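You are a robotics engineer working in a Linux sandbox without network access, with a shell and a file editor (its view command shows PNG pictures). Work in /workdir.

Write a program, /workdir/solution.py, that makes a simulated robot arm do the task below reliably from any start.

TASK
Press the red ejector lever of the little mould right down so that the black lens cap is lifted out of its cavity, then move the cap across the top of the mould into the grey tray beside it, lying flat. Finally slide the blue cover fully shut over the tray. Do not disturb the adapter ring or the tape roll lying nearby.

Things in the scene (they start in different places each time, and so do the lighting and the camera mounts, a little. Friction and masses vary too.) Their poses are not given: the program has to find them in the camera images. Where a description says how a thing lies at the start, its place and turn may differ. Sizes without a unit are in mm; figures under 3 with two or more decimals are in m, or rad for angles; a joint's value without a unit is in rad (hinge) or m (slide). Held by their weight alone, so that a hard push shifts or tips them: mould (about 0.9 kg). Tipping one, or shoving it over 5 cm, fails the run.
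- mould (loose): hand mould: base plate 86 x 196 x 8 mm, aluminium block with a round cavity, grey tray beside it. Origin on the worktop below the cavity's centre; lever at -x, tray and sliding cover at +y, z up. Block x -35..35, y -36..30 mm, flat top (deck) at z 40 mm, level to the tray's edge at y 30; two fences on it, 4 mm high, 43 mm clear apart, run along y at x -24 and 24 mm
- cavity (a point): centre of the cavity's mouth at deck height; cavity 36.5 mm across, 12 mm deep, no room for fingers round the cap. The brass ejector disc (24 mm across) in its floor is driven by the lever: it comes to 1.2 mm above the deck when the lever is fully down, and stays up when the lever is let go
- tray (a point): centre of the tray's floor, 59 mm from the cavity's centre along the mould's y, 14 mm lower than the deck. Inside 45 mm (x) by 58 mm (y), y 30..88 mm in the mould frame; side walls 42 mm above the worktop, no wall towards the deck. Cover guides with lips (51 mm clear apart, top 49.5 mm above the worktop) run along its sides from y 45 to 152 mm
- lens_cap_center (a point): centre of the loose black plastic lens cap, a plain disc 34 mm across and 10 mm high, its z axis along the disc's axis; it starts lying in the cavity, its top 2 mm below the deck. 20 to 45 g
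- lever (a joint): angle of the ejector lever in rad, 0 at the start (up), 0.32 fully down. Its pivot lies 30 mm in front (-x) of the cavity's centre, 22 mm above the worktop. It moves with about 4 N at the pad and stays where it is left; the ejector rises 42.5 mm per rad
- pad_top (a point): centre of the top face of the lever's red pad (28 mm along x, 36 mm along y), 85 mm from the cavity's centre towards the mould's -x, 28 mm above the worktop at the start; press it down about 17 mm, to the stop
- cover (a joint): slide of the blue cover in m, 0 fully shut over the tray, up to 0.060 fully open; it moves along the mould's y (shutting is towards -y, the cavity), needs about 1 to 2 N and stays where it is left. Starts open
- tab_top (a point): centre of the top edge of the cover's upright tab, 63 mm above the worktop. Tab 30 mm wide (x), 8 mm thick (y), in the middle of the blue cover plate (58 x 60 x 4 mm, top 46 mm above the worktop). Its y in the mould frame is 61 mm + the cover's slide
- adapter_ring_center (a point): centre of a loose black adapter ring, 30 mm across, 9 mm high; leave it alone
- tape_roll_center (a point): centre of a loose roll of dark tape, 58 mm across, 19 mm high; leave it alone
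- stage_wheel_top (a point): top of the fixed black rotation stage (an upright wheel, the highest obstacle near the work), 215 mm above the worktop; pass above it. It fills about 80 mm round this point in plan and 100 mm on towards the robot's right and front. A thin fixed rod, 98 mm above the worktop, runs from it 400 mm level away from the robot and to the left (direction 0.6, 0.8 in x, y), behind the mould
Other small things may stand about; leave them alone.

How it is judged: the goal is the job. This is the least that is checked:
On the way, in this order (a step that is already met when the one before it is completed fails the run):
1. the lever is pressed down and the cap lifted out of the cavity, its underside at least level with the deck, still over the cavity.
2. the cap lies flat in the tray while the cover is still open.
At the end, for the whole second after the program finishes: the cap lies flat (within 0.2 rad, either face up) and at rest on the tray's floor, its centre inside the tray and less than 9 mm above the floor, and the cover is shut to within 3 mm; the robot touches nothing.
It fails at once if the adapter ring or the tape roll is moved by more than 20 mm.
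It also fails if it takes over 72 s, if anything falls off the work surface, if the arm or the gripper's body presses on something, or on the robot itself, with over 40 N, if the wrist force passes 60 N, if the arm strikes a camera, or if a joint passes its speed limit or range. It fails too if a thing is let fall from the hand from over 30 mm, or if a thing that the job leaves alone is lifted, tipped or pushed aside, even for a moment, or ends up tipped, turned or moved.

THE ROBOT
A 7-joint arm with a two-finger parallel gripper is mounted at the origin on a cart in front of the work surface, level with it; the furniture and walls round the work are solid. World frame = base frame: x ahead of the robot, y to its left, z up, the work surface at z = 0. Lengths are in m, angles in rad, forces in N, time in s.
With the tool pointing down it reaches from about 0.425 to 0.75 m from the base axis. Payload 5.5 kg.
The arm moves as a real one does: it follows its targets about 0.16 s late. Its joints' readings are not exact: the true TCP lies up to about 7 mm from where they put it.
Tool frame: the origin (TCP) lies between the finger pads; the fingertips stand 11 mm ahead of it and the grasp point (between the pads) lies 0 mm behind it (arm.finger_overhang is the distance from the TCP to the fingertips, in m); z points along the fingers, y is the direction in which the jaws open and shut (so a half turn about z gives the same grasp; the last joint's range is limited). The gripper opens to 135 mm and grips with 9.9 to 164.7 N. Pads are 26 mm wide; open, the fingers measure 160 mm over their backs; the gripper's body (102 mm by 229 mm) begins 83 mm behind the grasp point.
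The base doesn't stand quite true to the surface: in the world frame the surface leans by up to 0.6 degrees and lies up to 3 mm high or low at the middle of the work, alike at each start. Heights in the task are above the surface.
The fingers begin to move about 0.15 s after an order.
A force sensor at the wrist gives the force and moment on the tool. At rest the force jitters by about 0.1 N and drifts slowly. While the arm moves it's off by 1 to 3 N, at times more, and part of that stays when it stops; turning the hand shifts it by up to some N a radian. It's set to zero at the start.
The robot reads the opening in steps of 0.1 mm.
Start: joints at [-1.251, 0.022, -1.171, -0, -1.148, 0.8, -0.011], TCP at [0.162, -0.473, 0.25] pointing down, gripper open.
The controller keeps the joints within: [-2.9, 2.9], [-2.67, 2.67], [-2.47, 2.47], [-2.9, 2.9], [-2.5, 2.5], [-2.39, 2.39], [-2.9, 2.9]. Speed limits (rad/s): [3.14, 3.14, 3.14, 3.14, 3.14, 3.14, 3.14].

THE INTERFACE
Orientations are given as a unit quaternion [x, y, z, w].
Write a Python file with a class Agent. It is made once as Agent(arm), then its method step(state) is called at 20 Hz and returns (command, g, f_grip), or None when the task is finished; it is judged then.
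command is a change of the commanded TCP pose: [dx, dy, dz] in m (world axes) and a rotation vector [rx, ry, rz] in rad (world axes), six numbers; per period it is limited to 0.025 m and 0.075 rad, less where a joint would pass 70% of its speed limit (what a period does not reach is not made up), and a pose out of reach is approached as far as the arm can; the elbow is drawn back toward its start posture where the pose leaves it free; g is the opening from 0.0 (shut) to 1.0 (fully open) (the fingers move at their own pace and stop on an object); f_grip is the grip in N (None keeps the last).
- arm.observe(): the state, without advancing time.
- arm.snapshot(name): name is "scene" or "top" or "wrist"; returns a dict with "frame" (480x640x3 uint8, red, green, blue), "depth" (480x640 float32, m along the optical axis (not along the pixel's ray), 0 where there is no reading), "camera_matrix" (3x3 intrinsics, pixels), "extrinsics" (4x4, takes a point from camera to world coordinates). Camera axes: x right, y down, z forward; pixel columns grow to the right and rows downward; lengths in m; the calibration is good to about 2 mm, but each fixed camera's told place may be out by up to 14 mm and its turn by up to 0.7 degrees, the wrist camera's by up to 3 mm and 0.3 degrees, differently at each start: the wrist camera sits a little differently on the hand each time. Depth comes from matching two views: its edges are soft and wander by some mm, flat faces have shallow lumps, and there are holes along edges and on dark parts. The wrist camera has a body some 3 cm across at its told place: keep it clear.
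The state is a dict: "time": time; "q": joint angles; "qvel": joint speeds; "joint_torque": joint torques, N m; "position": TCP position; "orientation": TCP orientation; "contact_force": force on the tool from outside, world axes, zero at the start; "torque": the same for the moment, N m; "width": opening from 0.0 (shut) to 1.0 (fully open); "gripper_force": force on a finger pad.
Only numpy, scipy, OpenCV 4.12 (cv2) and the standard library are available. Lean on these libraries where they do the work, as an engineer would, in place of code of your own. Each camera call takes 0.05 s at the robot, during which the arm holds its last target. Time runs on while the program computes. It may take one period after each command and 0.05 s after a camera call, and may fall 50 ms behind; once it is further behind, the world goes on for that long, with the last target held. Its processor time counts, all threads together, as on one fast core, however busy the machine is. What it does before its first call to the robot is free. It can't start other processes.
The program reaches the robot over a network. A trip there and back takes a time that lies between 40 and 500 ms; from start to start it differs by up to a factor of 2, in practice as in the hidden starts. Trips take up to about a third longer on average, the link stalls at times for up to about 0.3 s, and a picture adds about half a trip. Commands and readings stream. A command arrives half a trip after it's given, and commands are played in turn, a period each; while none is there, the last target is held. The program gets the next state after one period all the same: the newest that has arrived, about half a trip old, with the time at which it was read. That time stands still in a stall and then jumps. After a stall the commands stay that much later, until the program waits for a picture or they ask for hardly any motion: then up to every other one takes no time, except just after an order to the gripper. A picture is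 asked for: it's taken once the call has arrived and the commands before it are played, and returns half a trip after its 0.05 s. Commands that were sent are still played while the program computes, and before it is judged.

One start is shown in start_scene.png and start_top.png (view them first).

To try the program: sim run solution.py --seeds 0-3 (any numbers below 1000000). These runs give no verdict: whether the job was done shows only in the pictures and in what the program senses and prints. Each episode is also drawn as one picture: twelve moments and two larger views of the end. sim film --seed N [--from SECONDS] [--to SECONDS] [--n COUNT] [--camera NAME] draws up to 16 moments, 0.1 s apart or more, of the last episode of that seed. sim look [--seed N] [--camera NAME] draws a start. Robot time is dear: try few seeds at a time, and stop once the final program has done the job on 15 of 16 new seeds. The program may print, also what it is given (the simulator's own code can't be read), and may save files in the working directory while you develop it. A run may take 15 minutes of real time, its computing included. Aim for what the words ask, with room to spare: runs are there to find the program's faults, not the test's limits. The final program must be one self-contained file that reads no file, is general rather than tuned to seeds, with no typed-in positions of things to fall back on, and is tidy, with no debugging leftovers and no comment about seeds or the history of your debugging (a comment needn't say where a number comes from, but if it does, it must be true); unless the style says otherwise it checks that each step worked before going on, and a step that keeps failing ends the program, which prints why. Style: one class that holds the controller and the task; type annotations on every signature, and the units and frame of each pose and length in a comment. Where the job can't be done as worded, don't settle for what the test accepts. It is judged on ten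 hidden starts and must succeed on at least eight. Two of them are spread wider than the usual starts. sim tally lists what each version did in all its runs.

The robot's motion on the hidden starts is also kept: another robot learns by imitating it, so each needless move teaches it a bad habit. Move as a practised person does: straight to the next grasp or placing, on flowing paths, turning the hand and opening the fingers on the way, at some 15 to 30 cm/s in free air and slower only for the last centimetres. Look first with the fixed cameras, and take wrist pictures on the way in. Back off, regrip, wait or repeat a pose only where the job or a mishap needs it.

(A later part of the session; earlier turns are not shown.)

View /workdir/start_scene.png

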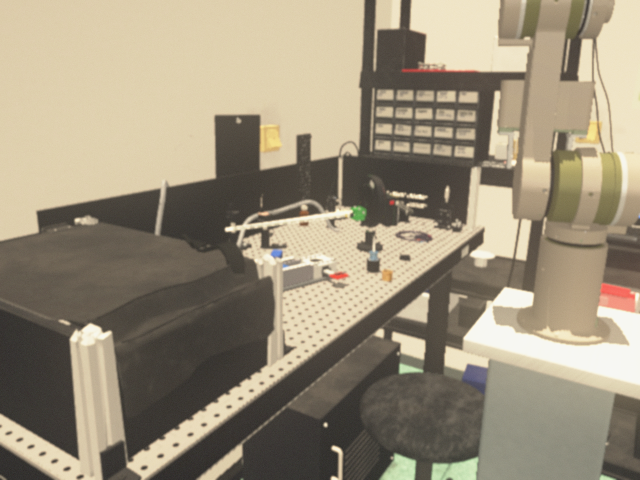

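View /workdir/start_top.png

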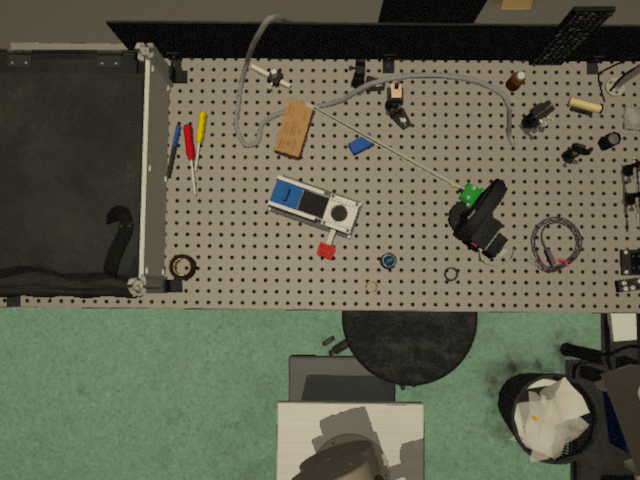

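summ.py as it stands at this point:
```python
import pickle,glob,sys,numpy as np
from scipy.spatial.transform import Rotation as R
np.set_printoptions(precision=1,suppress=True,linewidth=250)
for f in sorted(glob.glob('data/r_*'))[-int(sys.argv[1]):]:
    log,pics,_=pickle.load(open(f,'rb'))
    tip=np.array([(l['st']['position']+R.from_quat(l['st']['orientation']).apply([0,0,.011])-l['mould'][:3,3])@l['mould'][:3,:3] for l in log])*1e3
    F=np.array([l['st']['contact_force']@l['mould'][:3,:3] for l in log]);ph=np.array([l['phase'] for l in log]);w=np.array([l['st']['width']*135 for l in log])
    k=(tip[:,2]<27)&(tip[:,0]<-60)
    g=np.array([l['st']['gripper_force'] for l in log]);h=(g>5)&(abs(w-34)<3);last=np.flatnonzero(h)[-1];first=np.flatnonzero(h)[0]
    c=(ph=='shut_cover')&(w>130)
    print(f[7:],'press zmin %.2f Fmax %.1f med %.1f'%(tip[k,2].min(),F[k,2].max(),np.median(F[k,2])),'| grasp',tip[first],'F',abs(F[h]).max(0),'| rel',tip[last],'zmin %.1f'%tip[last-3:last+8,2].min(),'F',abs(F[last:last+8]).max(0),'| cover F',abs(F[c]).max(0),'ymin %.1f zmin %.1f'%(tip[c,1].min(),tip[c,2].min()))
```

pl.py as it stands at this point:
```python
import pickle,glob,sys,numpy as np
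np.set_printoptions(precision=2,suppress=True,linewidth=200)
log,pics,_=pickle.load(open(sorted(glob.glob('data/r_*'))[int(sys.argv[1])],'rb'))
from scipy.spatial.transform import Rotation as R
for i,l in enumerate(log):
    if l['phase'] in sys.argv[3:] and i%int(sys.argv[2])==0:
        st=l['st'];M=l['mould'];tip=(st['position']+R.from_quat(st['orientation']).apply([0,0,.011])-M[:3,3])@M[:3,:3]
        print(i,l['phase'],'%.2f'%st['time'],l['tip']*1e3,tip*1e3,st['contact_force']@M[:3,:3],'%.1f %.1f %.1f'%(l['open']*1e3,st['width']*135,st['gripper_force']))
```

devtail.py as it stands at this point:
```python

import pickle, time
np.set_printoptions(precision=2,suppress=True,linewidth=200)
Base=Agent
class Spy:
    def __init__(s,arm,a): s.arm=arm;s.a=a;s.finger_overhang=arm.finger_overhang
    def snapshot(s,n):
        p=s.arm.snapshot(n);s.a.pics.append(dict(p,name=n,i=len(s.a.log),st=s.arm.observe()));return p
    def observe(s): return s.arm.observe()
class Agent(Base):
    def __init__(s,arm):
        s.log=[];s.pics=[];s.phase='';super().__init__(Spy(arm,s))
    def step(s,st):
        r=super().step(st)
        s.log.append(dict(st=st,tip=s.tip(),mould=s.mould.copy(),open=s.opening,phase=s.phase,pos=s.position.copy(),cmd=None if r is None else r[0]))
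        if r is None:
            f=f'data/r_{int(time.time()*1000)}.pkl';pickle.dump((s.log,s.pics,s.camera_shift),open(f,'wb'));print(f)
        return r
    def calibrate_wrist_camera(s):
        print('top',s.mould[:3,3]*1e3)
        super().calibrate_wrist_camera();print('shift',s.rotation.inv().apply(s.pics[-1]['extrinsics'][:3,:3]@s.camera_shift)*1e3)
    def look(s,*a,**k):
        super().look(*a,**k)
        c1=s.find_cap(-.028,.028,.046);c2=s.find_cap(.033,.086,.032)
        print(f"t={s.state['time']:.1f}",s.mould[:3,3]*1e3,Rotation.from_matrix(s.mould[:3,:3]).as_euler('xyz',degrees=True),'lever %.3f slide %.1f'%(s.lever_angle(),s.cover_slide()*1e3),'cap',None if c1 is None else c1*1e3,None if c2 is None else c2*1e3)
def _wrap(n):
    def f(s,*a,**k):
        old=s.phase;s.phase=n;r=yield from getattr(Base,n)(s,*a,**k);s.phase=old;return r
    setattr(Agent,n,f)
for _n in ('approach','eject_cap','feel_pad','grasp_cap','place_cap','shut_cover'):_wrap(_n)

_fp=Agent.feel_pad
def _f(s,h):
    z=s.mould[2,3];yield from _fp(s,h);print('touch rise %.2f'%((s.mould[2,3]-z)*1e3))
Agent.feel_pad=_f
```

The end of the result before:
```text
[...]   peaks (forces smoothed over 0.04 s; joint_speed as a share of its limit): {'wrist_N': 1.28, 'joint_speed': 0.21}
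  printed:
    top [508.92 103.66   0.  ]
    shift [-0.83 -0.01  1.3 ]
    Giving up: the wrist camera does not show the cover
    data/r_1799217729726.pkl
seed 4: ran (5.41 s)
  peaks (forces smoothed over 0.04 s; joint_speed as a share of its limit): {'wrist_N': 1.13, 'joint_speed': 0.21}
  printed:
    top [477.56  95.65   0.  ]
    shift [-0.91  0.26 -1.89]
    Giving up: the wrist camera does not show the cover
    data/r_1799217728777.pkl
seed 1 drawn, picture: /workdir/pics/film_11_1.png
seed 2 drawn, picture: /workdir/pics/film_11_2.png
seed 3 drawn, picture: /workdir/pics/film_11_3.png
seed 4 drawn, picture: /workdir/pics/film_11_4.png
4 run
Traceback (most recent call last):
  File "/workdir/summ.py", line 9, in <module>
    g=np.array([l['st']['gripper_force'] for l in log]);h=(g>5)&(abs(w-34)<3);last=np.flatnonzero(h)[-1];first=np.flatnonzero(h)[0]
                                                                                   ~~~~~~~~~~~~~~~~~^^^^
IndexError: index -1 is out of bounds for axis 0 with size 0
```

```bash
cd /workdir; sed -i "s/s.cover_slide()\*1e3)/(np.nan if k.get('first') else s.cover_slide())*1e3)/" devtail.py; rm data/r_1799217729489.pkl data/r_1799217729726.pkl data/r_1799217728777.pkl; cat solution.py devtail.py > dev.py; sim run dev.py --seeds 2-4; python3 summ.py 4;  python3 pl.py -1 1 eject_cap feel_pad grasp_cap place_cap
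```

```text
seed 2: ran (14.71 s)
  peaks (forces smoothed over 0.04 s; joint_speed as a share of its limit): {'wrist_N': 6.37, 'joint_speed': 0.21}
  printed:
    top [532.56 111.56   0.  ]
    shift [ 1.74 -0.42 -0.83]
    t=3.4 [522.08 107.7   -4.29] [  0.13   0.17 -16.99] lever -0.004 slide nan cap None None
    touch rise -0.32
    t=7.1 [521.91 107.56  -4.97] [  0.13   0.16 -17.04] lever 0.316 slide 59.5 cap [-1.62  0.49 51.69] None
    t=10.5 [521.91 107.56  -5.06] [  0.11   0.15 -17.04] lever 0.313 slide 59.9 cap None [-3.62 55.11 36.37]
    t=13.0 [521.47 107.2   -4.99] [  0.13   0.16 -17.02] lever 0.315 slide 0.0 cap None [-5.57 49.19 46.1 ]
    Done: the cap lies in the tray and the cover is shut.
    data/r_1799217832668.pkl
seed 3: ran (15.64 s, 0.21 s of it while the program computed)
  peaks (forces smoothed over 0.04 s; joint_speed as a share of its limit): {'wrist_N': 6.0, 'joint_speed': 0.21}
  printed:
    top [508.92 103.66   0.  ]
    shift [-0.83  0.09  1.44]
    t=3.7 [510.23 116.5   -4.14] [-0.09  0.05  2.66] lever -0.002 slide nan cap None None
    touch rise -0.20
    t=7.6 [509.44 117.4   -4.8 ] [-0.1   0.02  2.8 ] lever 0.320 slide 53.4 cap [-1.53  0.33 51.71] None
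    t=11.2 [509.44 117.4   -4.69] [-0.12  0.03  2.8 ] lever 0.318 slide 54.3 cap None [ 1.05 52.75 36.3 ]
    t=13.7 [509.24 116.31  -4.91] [-0.1   0.06  2.79] lever 0.318 slide -0.2 cap None [-5.55 49.05 46.03]
    Done: the cap lies in the tray and the cover is shut.
    data/r_1799217832352.pkl
seed 4: ran (15.26 s, 0.05 s of it while the program computed)
  peaks (forces smoothed over 0.04 s; joint_speed as a share of its limit): {'wrist_N': 5.96, 'joint_speed': 0.21}
  printed:
    top [477.56  95.65   0.  ]
    shift [-0.91  0.26 -1.89]
    t=3.5 [489.29  89.6   -5.06] [ -0.09   0.04 -17.17] lever -0.005 slide nan cap None None
    touch rise 1.18
    t=7.3 [488.81  90.17  -4.3 ] [ -0.07   0.07 -17.04] lever 0.310 slide 59.3 cap [-1.08 -0.02 51.59] None
    t=10.9 [488.81  90.17  -4.28] [ -0.08   0.06 -17.04] lever 0.309 slide 59.8 cap None [-3.93 51.74 36.4 ]
    t=13.4 [488.74  90.11  -4.38] [ -0.07   0.08 -17.04] lever 0.310 slide 0.2 cap None [-5.38 48.73 46.04]
    Done: the cap lies in the tray and the cover is shut.
    data/r_1799217826508.pkl
seed 2 drawn, picture: /workdir/pics/film_14_2.png
seed 3 drawn, picture: /workdir/pics/film_14_3.png
seed 4 drawn, picture: /workdir/pics/film_14_4.png
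3 run
1799217751538.pkl press zmin 12.74 Fmax 6.0 med 5.3 | grasp [-1.2 -0.5 45.7] F [1.8 2.4 4.3] | rel [-1.  54.5 49.2] zmin 48.6 F [0.9 1.4 0.3] | cover F [1.9 3.1 2.6] ymin -3.1 zmin 52.1
1799217826508.pkl press zmin 12.63 Fmax 6.1 med 5.1 | grasp [-0.5 -1.1 45.7] F [2.1 1.9 2.4] | rel [-0.7 53.6 43.1] zmin 43.0 F [0.9 1.  0.4] | cover F [1.4 2.5 2.5] ymin -2.7 zmin 53.0
1799217832352.pkl press zmin 12.57 Fmax 5.9 med 4.8 | grasp [-1.3 -0.3 45.7] F [1.6 1.8 2.7] | rel [-1.  54.3 49.3] zmin 49.1 F [0.9 0.4 1. ] | cover F [1.7 3.5 2.1] ymin -3.7 zmin 52.5
1799217832668.pkl press zmin 12.72 Fmax 6.3 med 5.5 | grasp [-1.1 -0.4 45.7] F [1.7 2.3 2. ] | rel [-1.  54.1 42.9] zmin 42.8 F [0.7 0.5 0.7] | cover F [0.9 2.4 2.1] ymin -3.4 zmin 52.8
58 eject_cap 3.44 [-71.65  -8.55 183.37] [-62.63 -45.93 200.58] [-0.65  1.49  1.04] 0.0 135.0 0.0
59 eject_cap 3.83 [-72.07  -8.36 181.26] [-71.96 -10.08 185.92] [-0.23  0.55  0.28] 0.0 135.0 0.0
60 eject_cap 3.88 [-72.77  -8.03 177.73] [-71.98  -9.52 185.41] [-0.33  0.57  0.37] 0.0 135.0 0.0
61 eject_cap 3.93 [-73.74  -7.58 172.78] [-71.9   -9.18 184.98] [0.08 0.42 0.18] 0.0 135.0 0.0
62 eject_cap 3.99 [-74.96  -7.01 166.41] [-71.83  -9.01 184.71] [ 0.1   0.38 -0.02] 0.0 135.0 0.0
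63 eject_cap 4.03 [-76.4   -6.34 158.61] [-71.8   -8.92 184.53] [0.27 0.16 0.09] 0.0 135.0 0.0
64 eject_cap 4.09 [-78.05  -5.57 149.39] [-71.81  -8.8  183.97] [ 0.46 -0.08  0.69] 0.0 135.0 0.0
65 eject_cap 4.14 [-79.85  -4.73 138.73] [-71.94  -8.65 182.69] [-0.42 -0.06  0.98] 0.0 132.7 0.0
66 eject_cap 4.19 [-81.77  -3.84 126.62] [-72.32  -8.45 180.13] [-0.34  0.46  1.58] 0.0 125.4 0.0
67 eject_cap 4.24 [-83.71  -2.93 113.23] [-73.04  -8.23 176.15] [ 0.32 -0.11  1.01] 0.0 116.3 0.0
68 eject_cap 4.29 [-85.47  -2.11  99.62] [-74.03  -7.94 170.63] [0.46 0.91 0.8 ] 0.0 106.6 0.0
69 eject_cap 4.34 [-86.95  -1.42  86.48] [-75.35  -7.61 163.67] [0.63 0.43 0.4 ] 0.0 96.6 0.0
70 eject_cap 4.38 [-88.06  -0.91  74.72] [-76.34  -7.33 158.52] [-1.44 -0.5   0.77] 0.0 89.9 0.0
71 eject_cap 4.42 [-88.85  -0.54  64.38] [-77.56  -6.86 151.56] [-1.29 -1.08  0.38] 0.0 81.5 0.0
72 eject_cap 4.47 [-89.38  -0.29  55.46] [-79.44  -6.14 140.58] [-1.8   1.05  1.16] 0.0 69.8 0.0
73 eject_cap 4.53 [-89.71  -0.13  47.99] [-81.31  -5.46 129.06] [-1.71 -0.14  1.47] 0.0 58.1 0.0
74 eject_cap 4.59 [-89.89  -0.05  41.95] [-83.19  -4.68 116.03] [0.17 0.43 0.94] 0.0 46.2 0.0
75 eject_cap 4.64 [-89.97  -0.01  37.35] [-84.72  -4.04 104.06] [ 0.39 -0.1   1.17] 0.0 36.2 0.0
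76 eject_cap 4.68 [-90.    -0.    34.21] [-85.87  -3.48  94.31] [-0.54 -0.29  1.11] 0.0 27.8 0.0
77 eject_cap 4.72 [-90.    0.   32.5] [-86.55  -3.06  86.96] [ 0.89 -0.41  1.1 ] 0.0 21.0 0.0
78 feel_pad 4.78 [-90.     0.    31.49] [-87.41  -2.22  73.79] [ 0.09  0.75 -0.04] 0.0 7.8 0.0
79 feel_pad 4.83 [-90.     0.    30.47] [-87.75  -1.83  66.17] [ 0.05  1.6  -0.76] 0.0 3.2 0.0
80 feel_pad 4.89 [-90.     0.    29.46] [-88.31  -1.55  55.18] [ 0.27 -0.59 -0.5 ] 0.0 0.7 0.0
81 feel_pad 4.91 [-90.     0.    28.44] [-88.46  -1.51  52.75] [-0.09 -0.54 -1.42] 0.0 0.6 0.0
82 feel_pad 4.99 [-90.     0.    27.43] [-88.83  -1.42  42.78] [-0.59 -0.47 -2.49] 0.0 0.4 0.0
83 feel_pad 5.04 [-90.     0.    26.41] [-88.93  -1.42  38.59] [-1.2  -0.14 -1.21] 0.0 0.4 0.0
84 feel_pad 5.08 [-90.    0.   25.4] [-88.94  -1.44  36.56] [ 0.08  0.28 -1.33] 0.0 0.4 0.0
85 feel_pad 5.11 [-90.    -0.    24.38] [-89.    -1.46  34.95] [ 0.42 -0.55 -1.28] 0.0 0.4 0.0
86 feel_pad 5.19 [-90.     0.    23.37] [-88.94  -1.41  32.21] [ 0.27  0.19 -0.5 ] 0.0 0.4 0.0
87 feel_pad 5.24 [-90.     0.    22.35] [-88.9   -1.38  30.94] [-0.04  0.34 -0.14] 0.0 0.4 0.0
88 feel_pad 5.28 [-90.     0.    21.34] [-88.89  -1.35  29.96] [-0.06  0.17  0.28] 0.0 0.4 0.0
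89 feel_pad 5.33 [-90.    -0.    20.32] [-88.89  -1.37  28.82] [-0.1   0.29 -0.25] 0.0 0.4 0.0
90 feel_pad 5.36 [-90.    -0.    19.31] [-88.91  -1.38  28.28] [-0.16  0.4  -0.08] 0.0 0.4 0.0
91 feel_pad 5.42 [-90.     0.    18.29] [-88.98  -1.42  26.97] [-1.86  0.64  5.46] 0.0 0.4 2.6
92 feel_pad 5.48 [-90.     0.    17.28] [-89.06  -1.39  25.88] [-2.36  0.56  5.46] 0.0 0.4 2.8
93 feel_pad 5.53 [-90.     0.    16.26] [-89.24  -1.27  24.82] [-1.04 -2.08  5.63] 0.0 0.4 2.7
94 feel_pad 5.58 [-90.     0.    15.25] [-89.29  -1.25  23.8 ] [-1.53 -1.51  5.95] 0.0 0.4 2.7
95 feel_pad 5.62 [-90.     0.    15.25] [-89.31  -1.25  22.95] [-1.02 -1.51  5.63] 0.0 0.4 2.7
96 feel_pad 5.67 [-90.     0.    15.25] [-89.35  -1.3   21.9 ] [-0.88 -1.43  5.31] 0.0 0.4 2.7
97 eject_cap 5.74 [-90.     0.    14.66] [-89.34  -1.28  20.87] [-0.69 -1.36  5.77] 0.0 0.4 2.7
98 eject_cap 5.78 [-90.     0.    13.74] [-89.29  -1.27  20.06] [-1.08 -1.29  5.92] 0.0 0.4 2.7
99 eject_cap 5.83 [-90.     0.    12.83] [-89.3   -1.27  18.99] [-0.71 -1.34  5.74] 0.0 0.4 2.7
100 eject_cap 5.89 [-90.     0.    12.25] [-89.22  -1.22  17.88] [ 0.04 -2.44  5.65] 0.0 0.4 2.6
101 eject_cap 5.92 [-90.     0.    12.25] [-89.17  -1.23  17.43] [-0.19 -2.61  5.36] 0.0 0.4 2.6
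102 eject_cap 5.95 [-90.     0.    12.25] [-89.19  -1.23  16.94] [-0.19 -2.4   4.86] 0.0 0.4 2.5
103 eject_cap 6.04 [-90.     0.    12.25] [-89.12  -1.18  16.03] [-0.08 -1.62  5.45] 0.0 0.4 2.4
104 eject_cap 6.07 [-90.     0.    12.25] [-89.07  -1.15  15.76] [-0.21 -2.05  5.6 ] 0.0 0.4 2.5
105 eject_cap 6.12 [-90.     0.    13.01] [-89.    -1.11  14.98] [ 0.42 -1.92  5.55] 0.0 0.4 2.5
106 eject_cap 6.19 [-89.97   0.    15.21] [-88.94  -1.07  13.98] [ 0.33 -1.82  5.42] 0.0 0.4 2.5
107 eject_cap 6.23 [-89.86  -0.    18.91] [-88.83  -1.03  13.49] [ 0.73 -1.9   5.11] 0.0 0.4 2.4
108 eject_cap 6.28 [-89.55   0.    24.07] [-88.81  -0.98  13.16] [ 0.94 -2.09  4.93] 0.0 0.4 2.3
109 eject_cap 6.33 [-88.82   0.    30.68] [-88.81  -0.97  12.9 ] [ 1.07 -1.68  4.93] 0.0 0.4 2.2
110 eject_cap 6.39 [-87.34   0.    38.67] [-88.76  -0.96  12.76] [ 0.93 -1.89  5.83] 0.0 0.4 2.7
111 eject_cap 6.44 [-84.52   0.    47.84] [-88.78  -0.96  12.76] [ 0.65 -1.93  6.16] 54.0 0.4 2.8
112 eject_cap 6.49 [-79.42   0.    57.65] [-88.8   -0.98  12.72] [ 0.68 -2.03  6.25] 54.0 0.4 2.7
113 eject_cap 6.53 [-70.95   0.    66.86] [-88.75  -0.95  12.75] [ 0.91 -1.96  6.1 ] 54.0 0.4 2.7
114 eject_cap 6.58 [-59.16   0.    73.64] [-88.69  -0.9   12.86] [-0.74 -3.06  1.79] 54.0 0.4 1.6
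115 eject_cap 6.63 [-47.13   0.    77.18] [-88.33  -0.02  14.59] [ 0.43 -0.12 -1.94] 54.0 0.4 0.0
116 eject_cap 6.68 [-36.18   0.    78.84] [-89.06   0.24  19.06] [-0.68  0.57 -3.23] 54.0 0.4 0.0
117 eject_cap 6.73 [-26.61   0.    79.57] [-89.23   0.44  26.17] [ 0.55  0.79 -2.2 ] 54.0 0.4 0.0
118 eject_cap 6.79 [-18.48   0.    79.86] [-87.02   1.13  36.51] [-0.31  1.95 -1.8 ] 54.0 0.7 0.0
119 eject_cap 6.84 [-11.83   0.    79.96] [-82.08   2.11  47.17] [-0.61  0.59  1.36] 54.0 6.1 0.0
120 eject_cap 6.88 [-6.66  0.   79.99] [-75.99   2.89  55.99] [0.45 0.58 3.41] 54.0 12.9 0.0
121 eject_cap 6.94 [-2.96  0.   80.  ] [-67.07   2.57  65.61] [-0.41  0.8   2.62] 54.0 23.9 0.0
122 eject_cap 6.98 [-0.74 -0.   80.  ] [-59.54   2.29  70.48] [ 0.1  -0.57  2.11] 54.0 32.2 0.0
123 eject_cap 7.03 [ 0.  0. 80.] [-49.3    2.45  74.55] [-0.17  1.16  1.05] 54.0 42.1 0.0
124 grasp_cap 7.08 [ 0.05  0.21 79.63] [-40.63   2.82  77.15] [0.86 0.8  0.6 ] 54.0 49.0 0.0
125 grasp_cap 7.49 [-0.19  0.25 77.42] [-1.68  1.05 80.29] [0.18 0.31 0.08] 54.0 54.0 0.0
126 grasp_cap 7.53 [-0.53  0.31 73.75] [-1.21  0.85 80.31] [0.19 0.09 0.29] 54.0 54.0 0.0
127 grasp_cap 7.58 [-0.92  0.38 68.6 ] [-0.77  0.64 80.33] [0.11 0.2  0.37] 54.0 54.0 0.0
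128 grasp_cap 7.65 [-1.24  0.43 62.92] [-0.46  0.47 80.33] [-0.2  -0.06  0.11] 54.0 54.0 0.0
129 grasp_cap 7.69 [-1.42  0.46 58.44] [-0.26  0.35 80.33] [-0.26  0.11  0.19] 54.0 54.0 0.0
130 grasp_cap 7.72 [-1.51  0.48 54.94] [-0.21  0.3  80.22] [-0.11  0.04 -0.33] 54.0 54.0 0.0
131 grasp_cap 7.76 [-1.56  0.49 52.21] [-0.14  0.29 80.13] [-0.42 -0.04 -0.22] 54.0 54.0 0.0
132 grasp_cap 7.83 [-1.59  0.49 50.08] [ 0.06  0.34 79.89] [-0.59 -0.06  0.1 ] 54.0 54.0 0.0
133 grasp_cap 7.87 [-1.61  0.49 48.42] [ 0.31  0.47 79.51] [0.15 0.51 1.82] 54.0 54.0 0.0
134 grasp_cap 7.95 [-1.61  0.49 47.12] [-0.43  0.09 74.14] [-0.91 -0.44  0.76] 54.0 54.0 0.0
135 grasp_cap 8.00 [-1.62  0.49 46.1 ] [-0.35  0.09 69.1 ] [-0.06  0.37  1.1 ] 54.0 54.0 0.0
136 grasp_cap 8.02 [-1.62  0.49 45.5 ] [-0.38  0.05 67.37] [-0.    0.28  0.73] 54.0 54.0 0.0
137 grasp_cap 8.10 [-1.62  0.49 45.5 ] [-0.76 -0.2  59.65] [0.82 0.25 1.31] 54.0 54.0 0.0
138 grasp_cap 8.14 [-1.62  0.49 45.5 ] [-1.   -0.3  56.53] [-0.19  0.17  0.22] 0.0 54.0 0.0
139 grasp_cap 8.17 [-1.62  0.49 45.5 ] [-1.1  -0.32 54.95] [ 0.35 -0.51 -0.27] 0.0 54.0 0.0
140 grasp_cap 8.24 [-1.62  0.49 45.5 ] [-1.24 -0.45 51.1 ] [-0.23  0.45 -0.43] 0.0 54.0 0.0
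141 grasp_cap 8.29 [-1.62  0.49 45.5 ] [-1.24 -0.44 49.22] [-0.58  0.34 -0.21] 0.0 54.0 0.0
142 grasp_cap 8.32 [-1.62  0.49 45.5 ] [-1.25 -0.45 48.22] [-0.08  0.3  -0.22] 0.0 54.0 0.0
143 grasp_cap 8.38 [-1.62  0.49 45.5 ] [-1.24 -0.45 46.97] [-0.02  0.15 -0.01] 0.0 54.0 0.0
144 grasp_cap 8.43 [-1.62  0.49 45.5 ] [-1.21 -0.46 46.35] [ 0.24  0.09 -0.1 ] 0.0 54.0 0.0
145 grasp_cap 8.47 [-1.62  0.49 45.5 ] [-1.17 -0.43 46.08] [0.55 0.1  0.11] 0.0 54.0 0.0
146 grasp_cap 8.54 [-1.62  0.49 45.5 ] [-1.18 -0.41 45.82] [0.24 0.36 0.09] 0.0 48.4 0.0
147 grasp_cap 8.60 [-1.62  0.49 45.5 ] [-1.12 -0.39 45.75] [ 0.25  0.14 -0.04] 0.0 38.5 0.0
148 place_cap 8.63 [-1.61  0.54 46.22] [-1.09 -0.38 45.74] [ 0.03 -0.24  0.39] 0.0 33.6 10.1
149 place_cap 8.69 [-1.59  1.28 48.23] [-1.03 -0.39 45.71] [-0.21 -0.14  0.77] 0.0 33.6 10.0
150 place_cap 8.75 [-1.52  3.84 50.69] [-1.02 -0.34 45.7 ] [-0.21  0.02  1.  ] 0.0 33.6 10.0
151 place_cap 8.79 [-1.38  8.41 52.73] [-0.97 -0.31 45.72] [-0.19  0.01  1.55] 0.0 33.6 10.0
152 place_cap 8.83 [-1.19 14.71 54.07] [-0.98 -0.3  45.69] [-0.19 -0.24  1.79] 0.0 33.6 10.0
153 place_cap 8.89 [-0.97 22.35 54.61] [-1.01 -0.08 45.67] [ 0.06 -0.2   1.97] 0.0 33.6 10.0
154 place_cap 8.95 [-0.74 30.16 54.33] [-1.11  0.16 45.67] [ 0.24 -0.32  1.58] 0.0 33.6 10.0
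155 place_cap 8.99 [-0.53 37.11 53.41] [-1.21  0.39 45.68] [ 0.09 -0.57  2.05] 0.0 33.6 10.0
156 place_cap 9.03 [-0.37 42.47 52.19] [-1.44  0.84 45.71] [ 0.23 -0.73  1.68] 0.0 33.6 10.0
157 place_cap 9.09 [-0.25 46.55 50.82] [-1.61  2.73 45.9 ] [-0.75 -1.79 -1.28] 0.0 33.6 10.0
158 place_cap 9.15 [-0.16 49.6  49.39] [-0.96  6.89 47.58] [ 1.71 -1.33 -1.06] 0.0 33.6 10.0
159 place_cap 9.19 [-0.09 51.81 47.95] [-1.53 10.53 49.14] [ 0.37 -0.16 -1.1 ] 0.0 33.6 10.0
160 place_cap 9.25 [-0.05 53.32 46.54] [-1.98 17.24 50.89] [-0.28  0.33 -0.22] 0.0 33.6 10.0
161 place_cap 9.28 [-0.02 54.26 45.23] [-1.71 21.82 51.55] [ 0.26 -0.62  0.04] 0.0 33.6 10.0
162 place_cap 9.32 [-0.01 54.76 44.06] [-1.1  27.71 51.99] [ 0.87  0.95 -0.  ] 0.0 33.6 10.0
163 place_cap 9.40 [-0.   54.97 43.09] [-0.47 37.14 51.57] [0.1  1.41 0.72] 0.0 33.6 10.0
164 place_cap 9.43 [-0.  55.  42.5] [-0.37 40.58 51.06] [1.08 2.25 0.73] 0.0 33.6 10.0
165 place_cap 9.49 [-0.  55.  42.5] [-0.35 45.44 49.87] [ 0.36  0.58 -0.62] 0.0 33.6 10.0
166 place_cap 9.54 [-0.  55.  42.5] [-0.33 48.53 48.62] [ 0.54  0.42 -1.06] 0.0 33.6 10.0
167 place_cap 9.59 [-0.  55.  42.5] [-0.32 50.85 47.37] [ 0.22  0.05 -0.59] 32.5 33.6 10.0
168 place_cap 9.62 [-0.  55.  42.5] [-0.3  51.72 46.78] [-0.03  0.31 -0.67] 33.6 33.6 10.0
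169 place_cap 9.62 [-0.  55.  42.5] [-0.3  51.72 46.78] [-0.03  0.31 -0.67] 34.7 33.6 10.0
170 place_cap 9.74 [-0.  55.  42.5] [-0.83 53.72 44.06] [ 0.45  0.29 -0.68] 35.8 33.6 10.0
171 place_cap 9.78 [-0.  55.  42.5] [-0.9  53.95 43.57] [-0.2   0.   -0.56] 36.8 33.6 10.0
172 place_cap 9.81 [-0.  55.  42.5] [-0.87 54.02 43.37] [ 0.02  0.21 -0.76] 37.9 33.6 10.0
173 place_cap 9.88 [-0.  55.  42.5] [-0.94 54.15 43.07] [-0.12  0.16 -0.55] 39.0 33.6 10.0
174 place_cap 9.92 [-0.  55.  42.5] [-0.94 54.18 43.01] [-0.03 -0.04 -0.42] 39.0 33.6 10.0
175 place_cap 9.98 [-0.   55.   43.21] [-0.97 54.17 42.92] [-0.24  0.15 -0.27] 39.0 33.6 10.0
176 place_cap 10.05 [-0.   55.   45.35] [-1.   54.15 42.86] [ 0.01  0.08 -0.11] 39.0 33.6 10.0
177 place_cap 10.09 [-0.  55.  48.9] [-1.01 54.15 42.83] [ 0.05  0.07 -0.25] 39.0 34.0 1.5
178 place_cap 10.12 [-0.   55.   53.86] [-1.03 54.15 42.82] [-0.    0.06  0.18] 39.0 34.5 0.0
179 place_cap 10.17 [-0.   55.   60.25] [-1.07 54.15 42.81] [-0.1   0.19  0.11] 39.0 35.2 0.0
180 place_cap 10.24 [-0.   55.   66.64] [-1.06 54.19 42.8 ] [-0.03  0.12  0.1 ] 135.0 36.9 0.0
181 place_cap 10.29 [-0.  55.  71.6] [-1.03 54.21 42.78] [-0.69 -0.53 -0.2 ] 135.0 38.1 0.0
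182 place_cap 10.34 [ 0.   55.   75.15] [-0.57 54.53 42.78] [0.36 0.36 0.19] 135.0 38.7 0.0
183 place_cap 10.39 [-0.   55.   77.29] [-0.25 54.72 43.07] [-0.66  0.01 -0.65] 135.0 38.8 0.0
184 place_cap 10.44 [-0. 55. 78.] [ 0.97 55.5  44.41] [-0.56 -0.22 -0.69] 135.0 39.0 0.0
```

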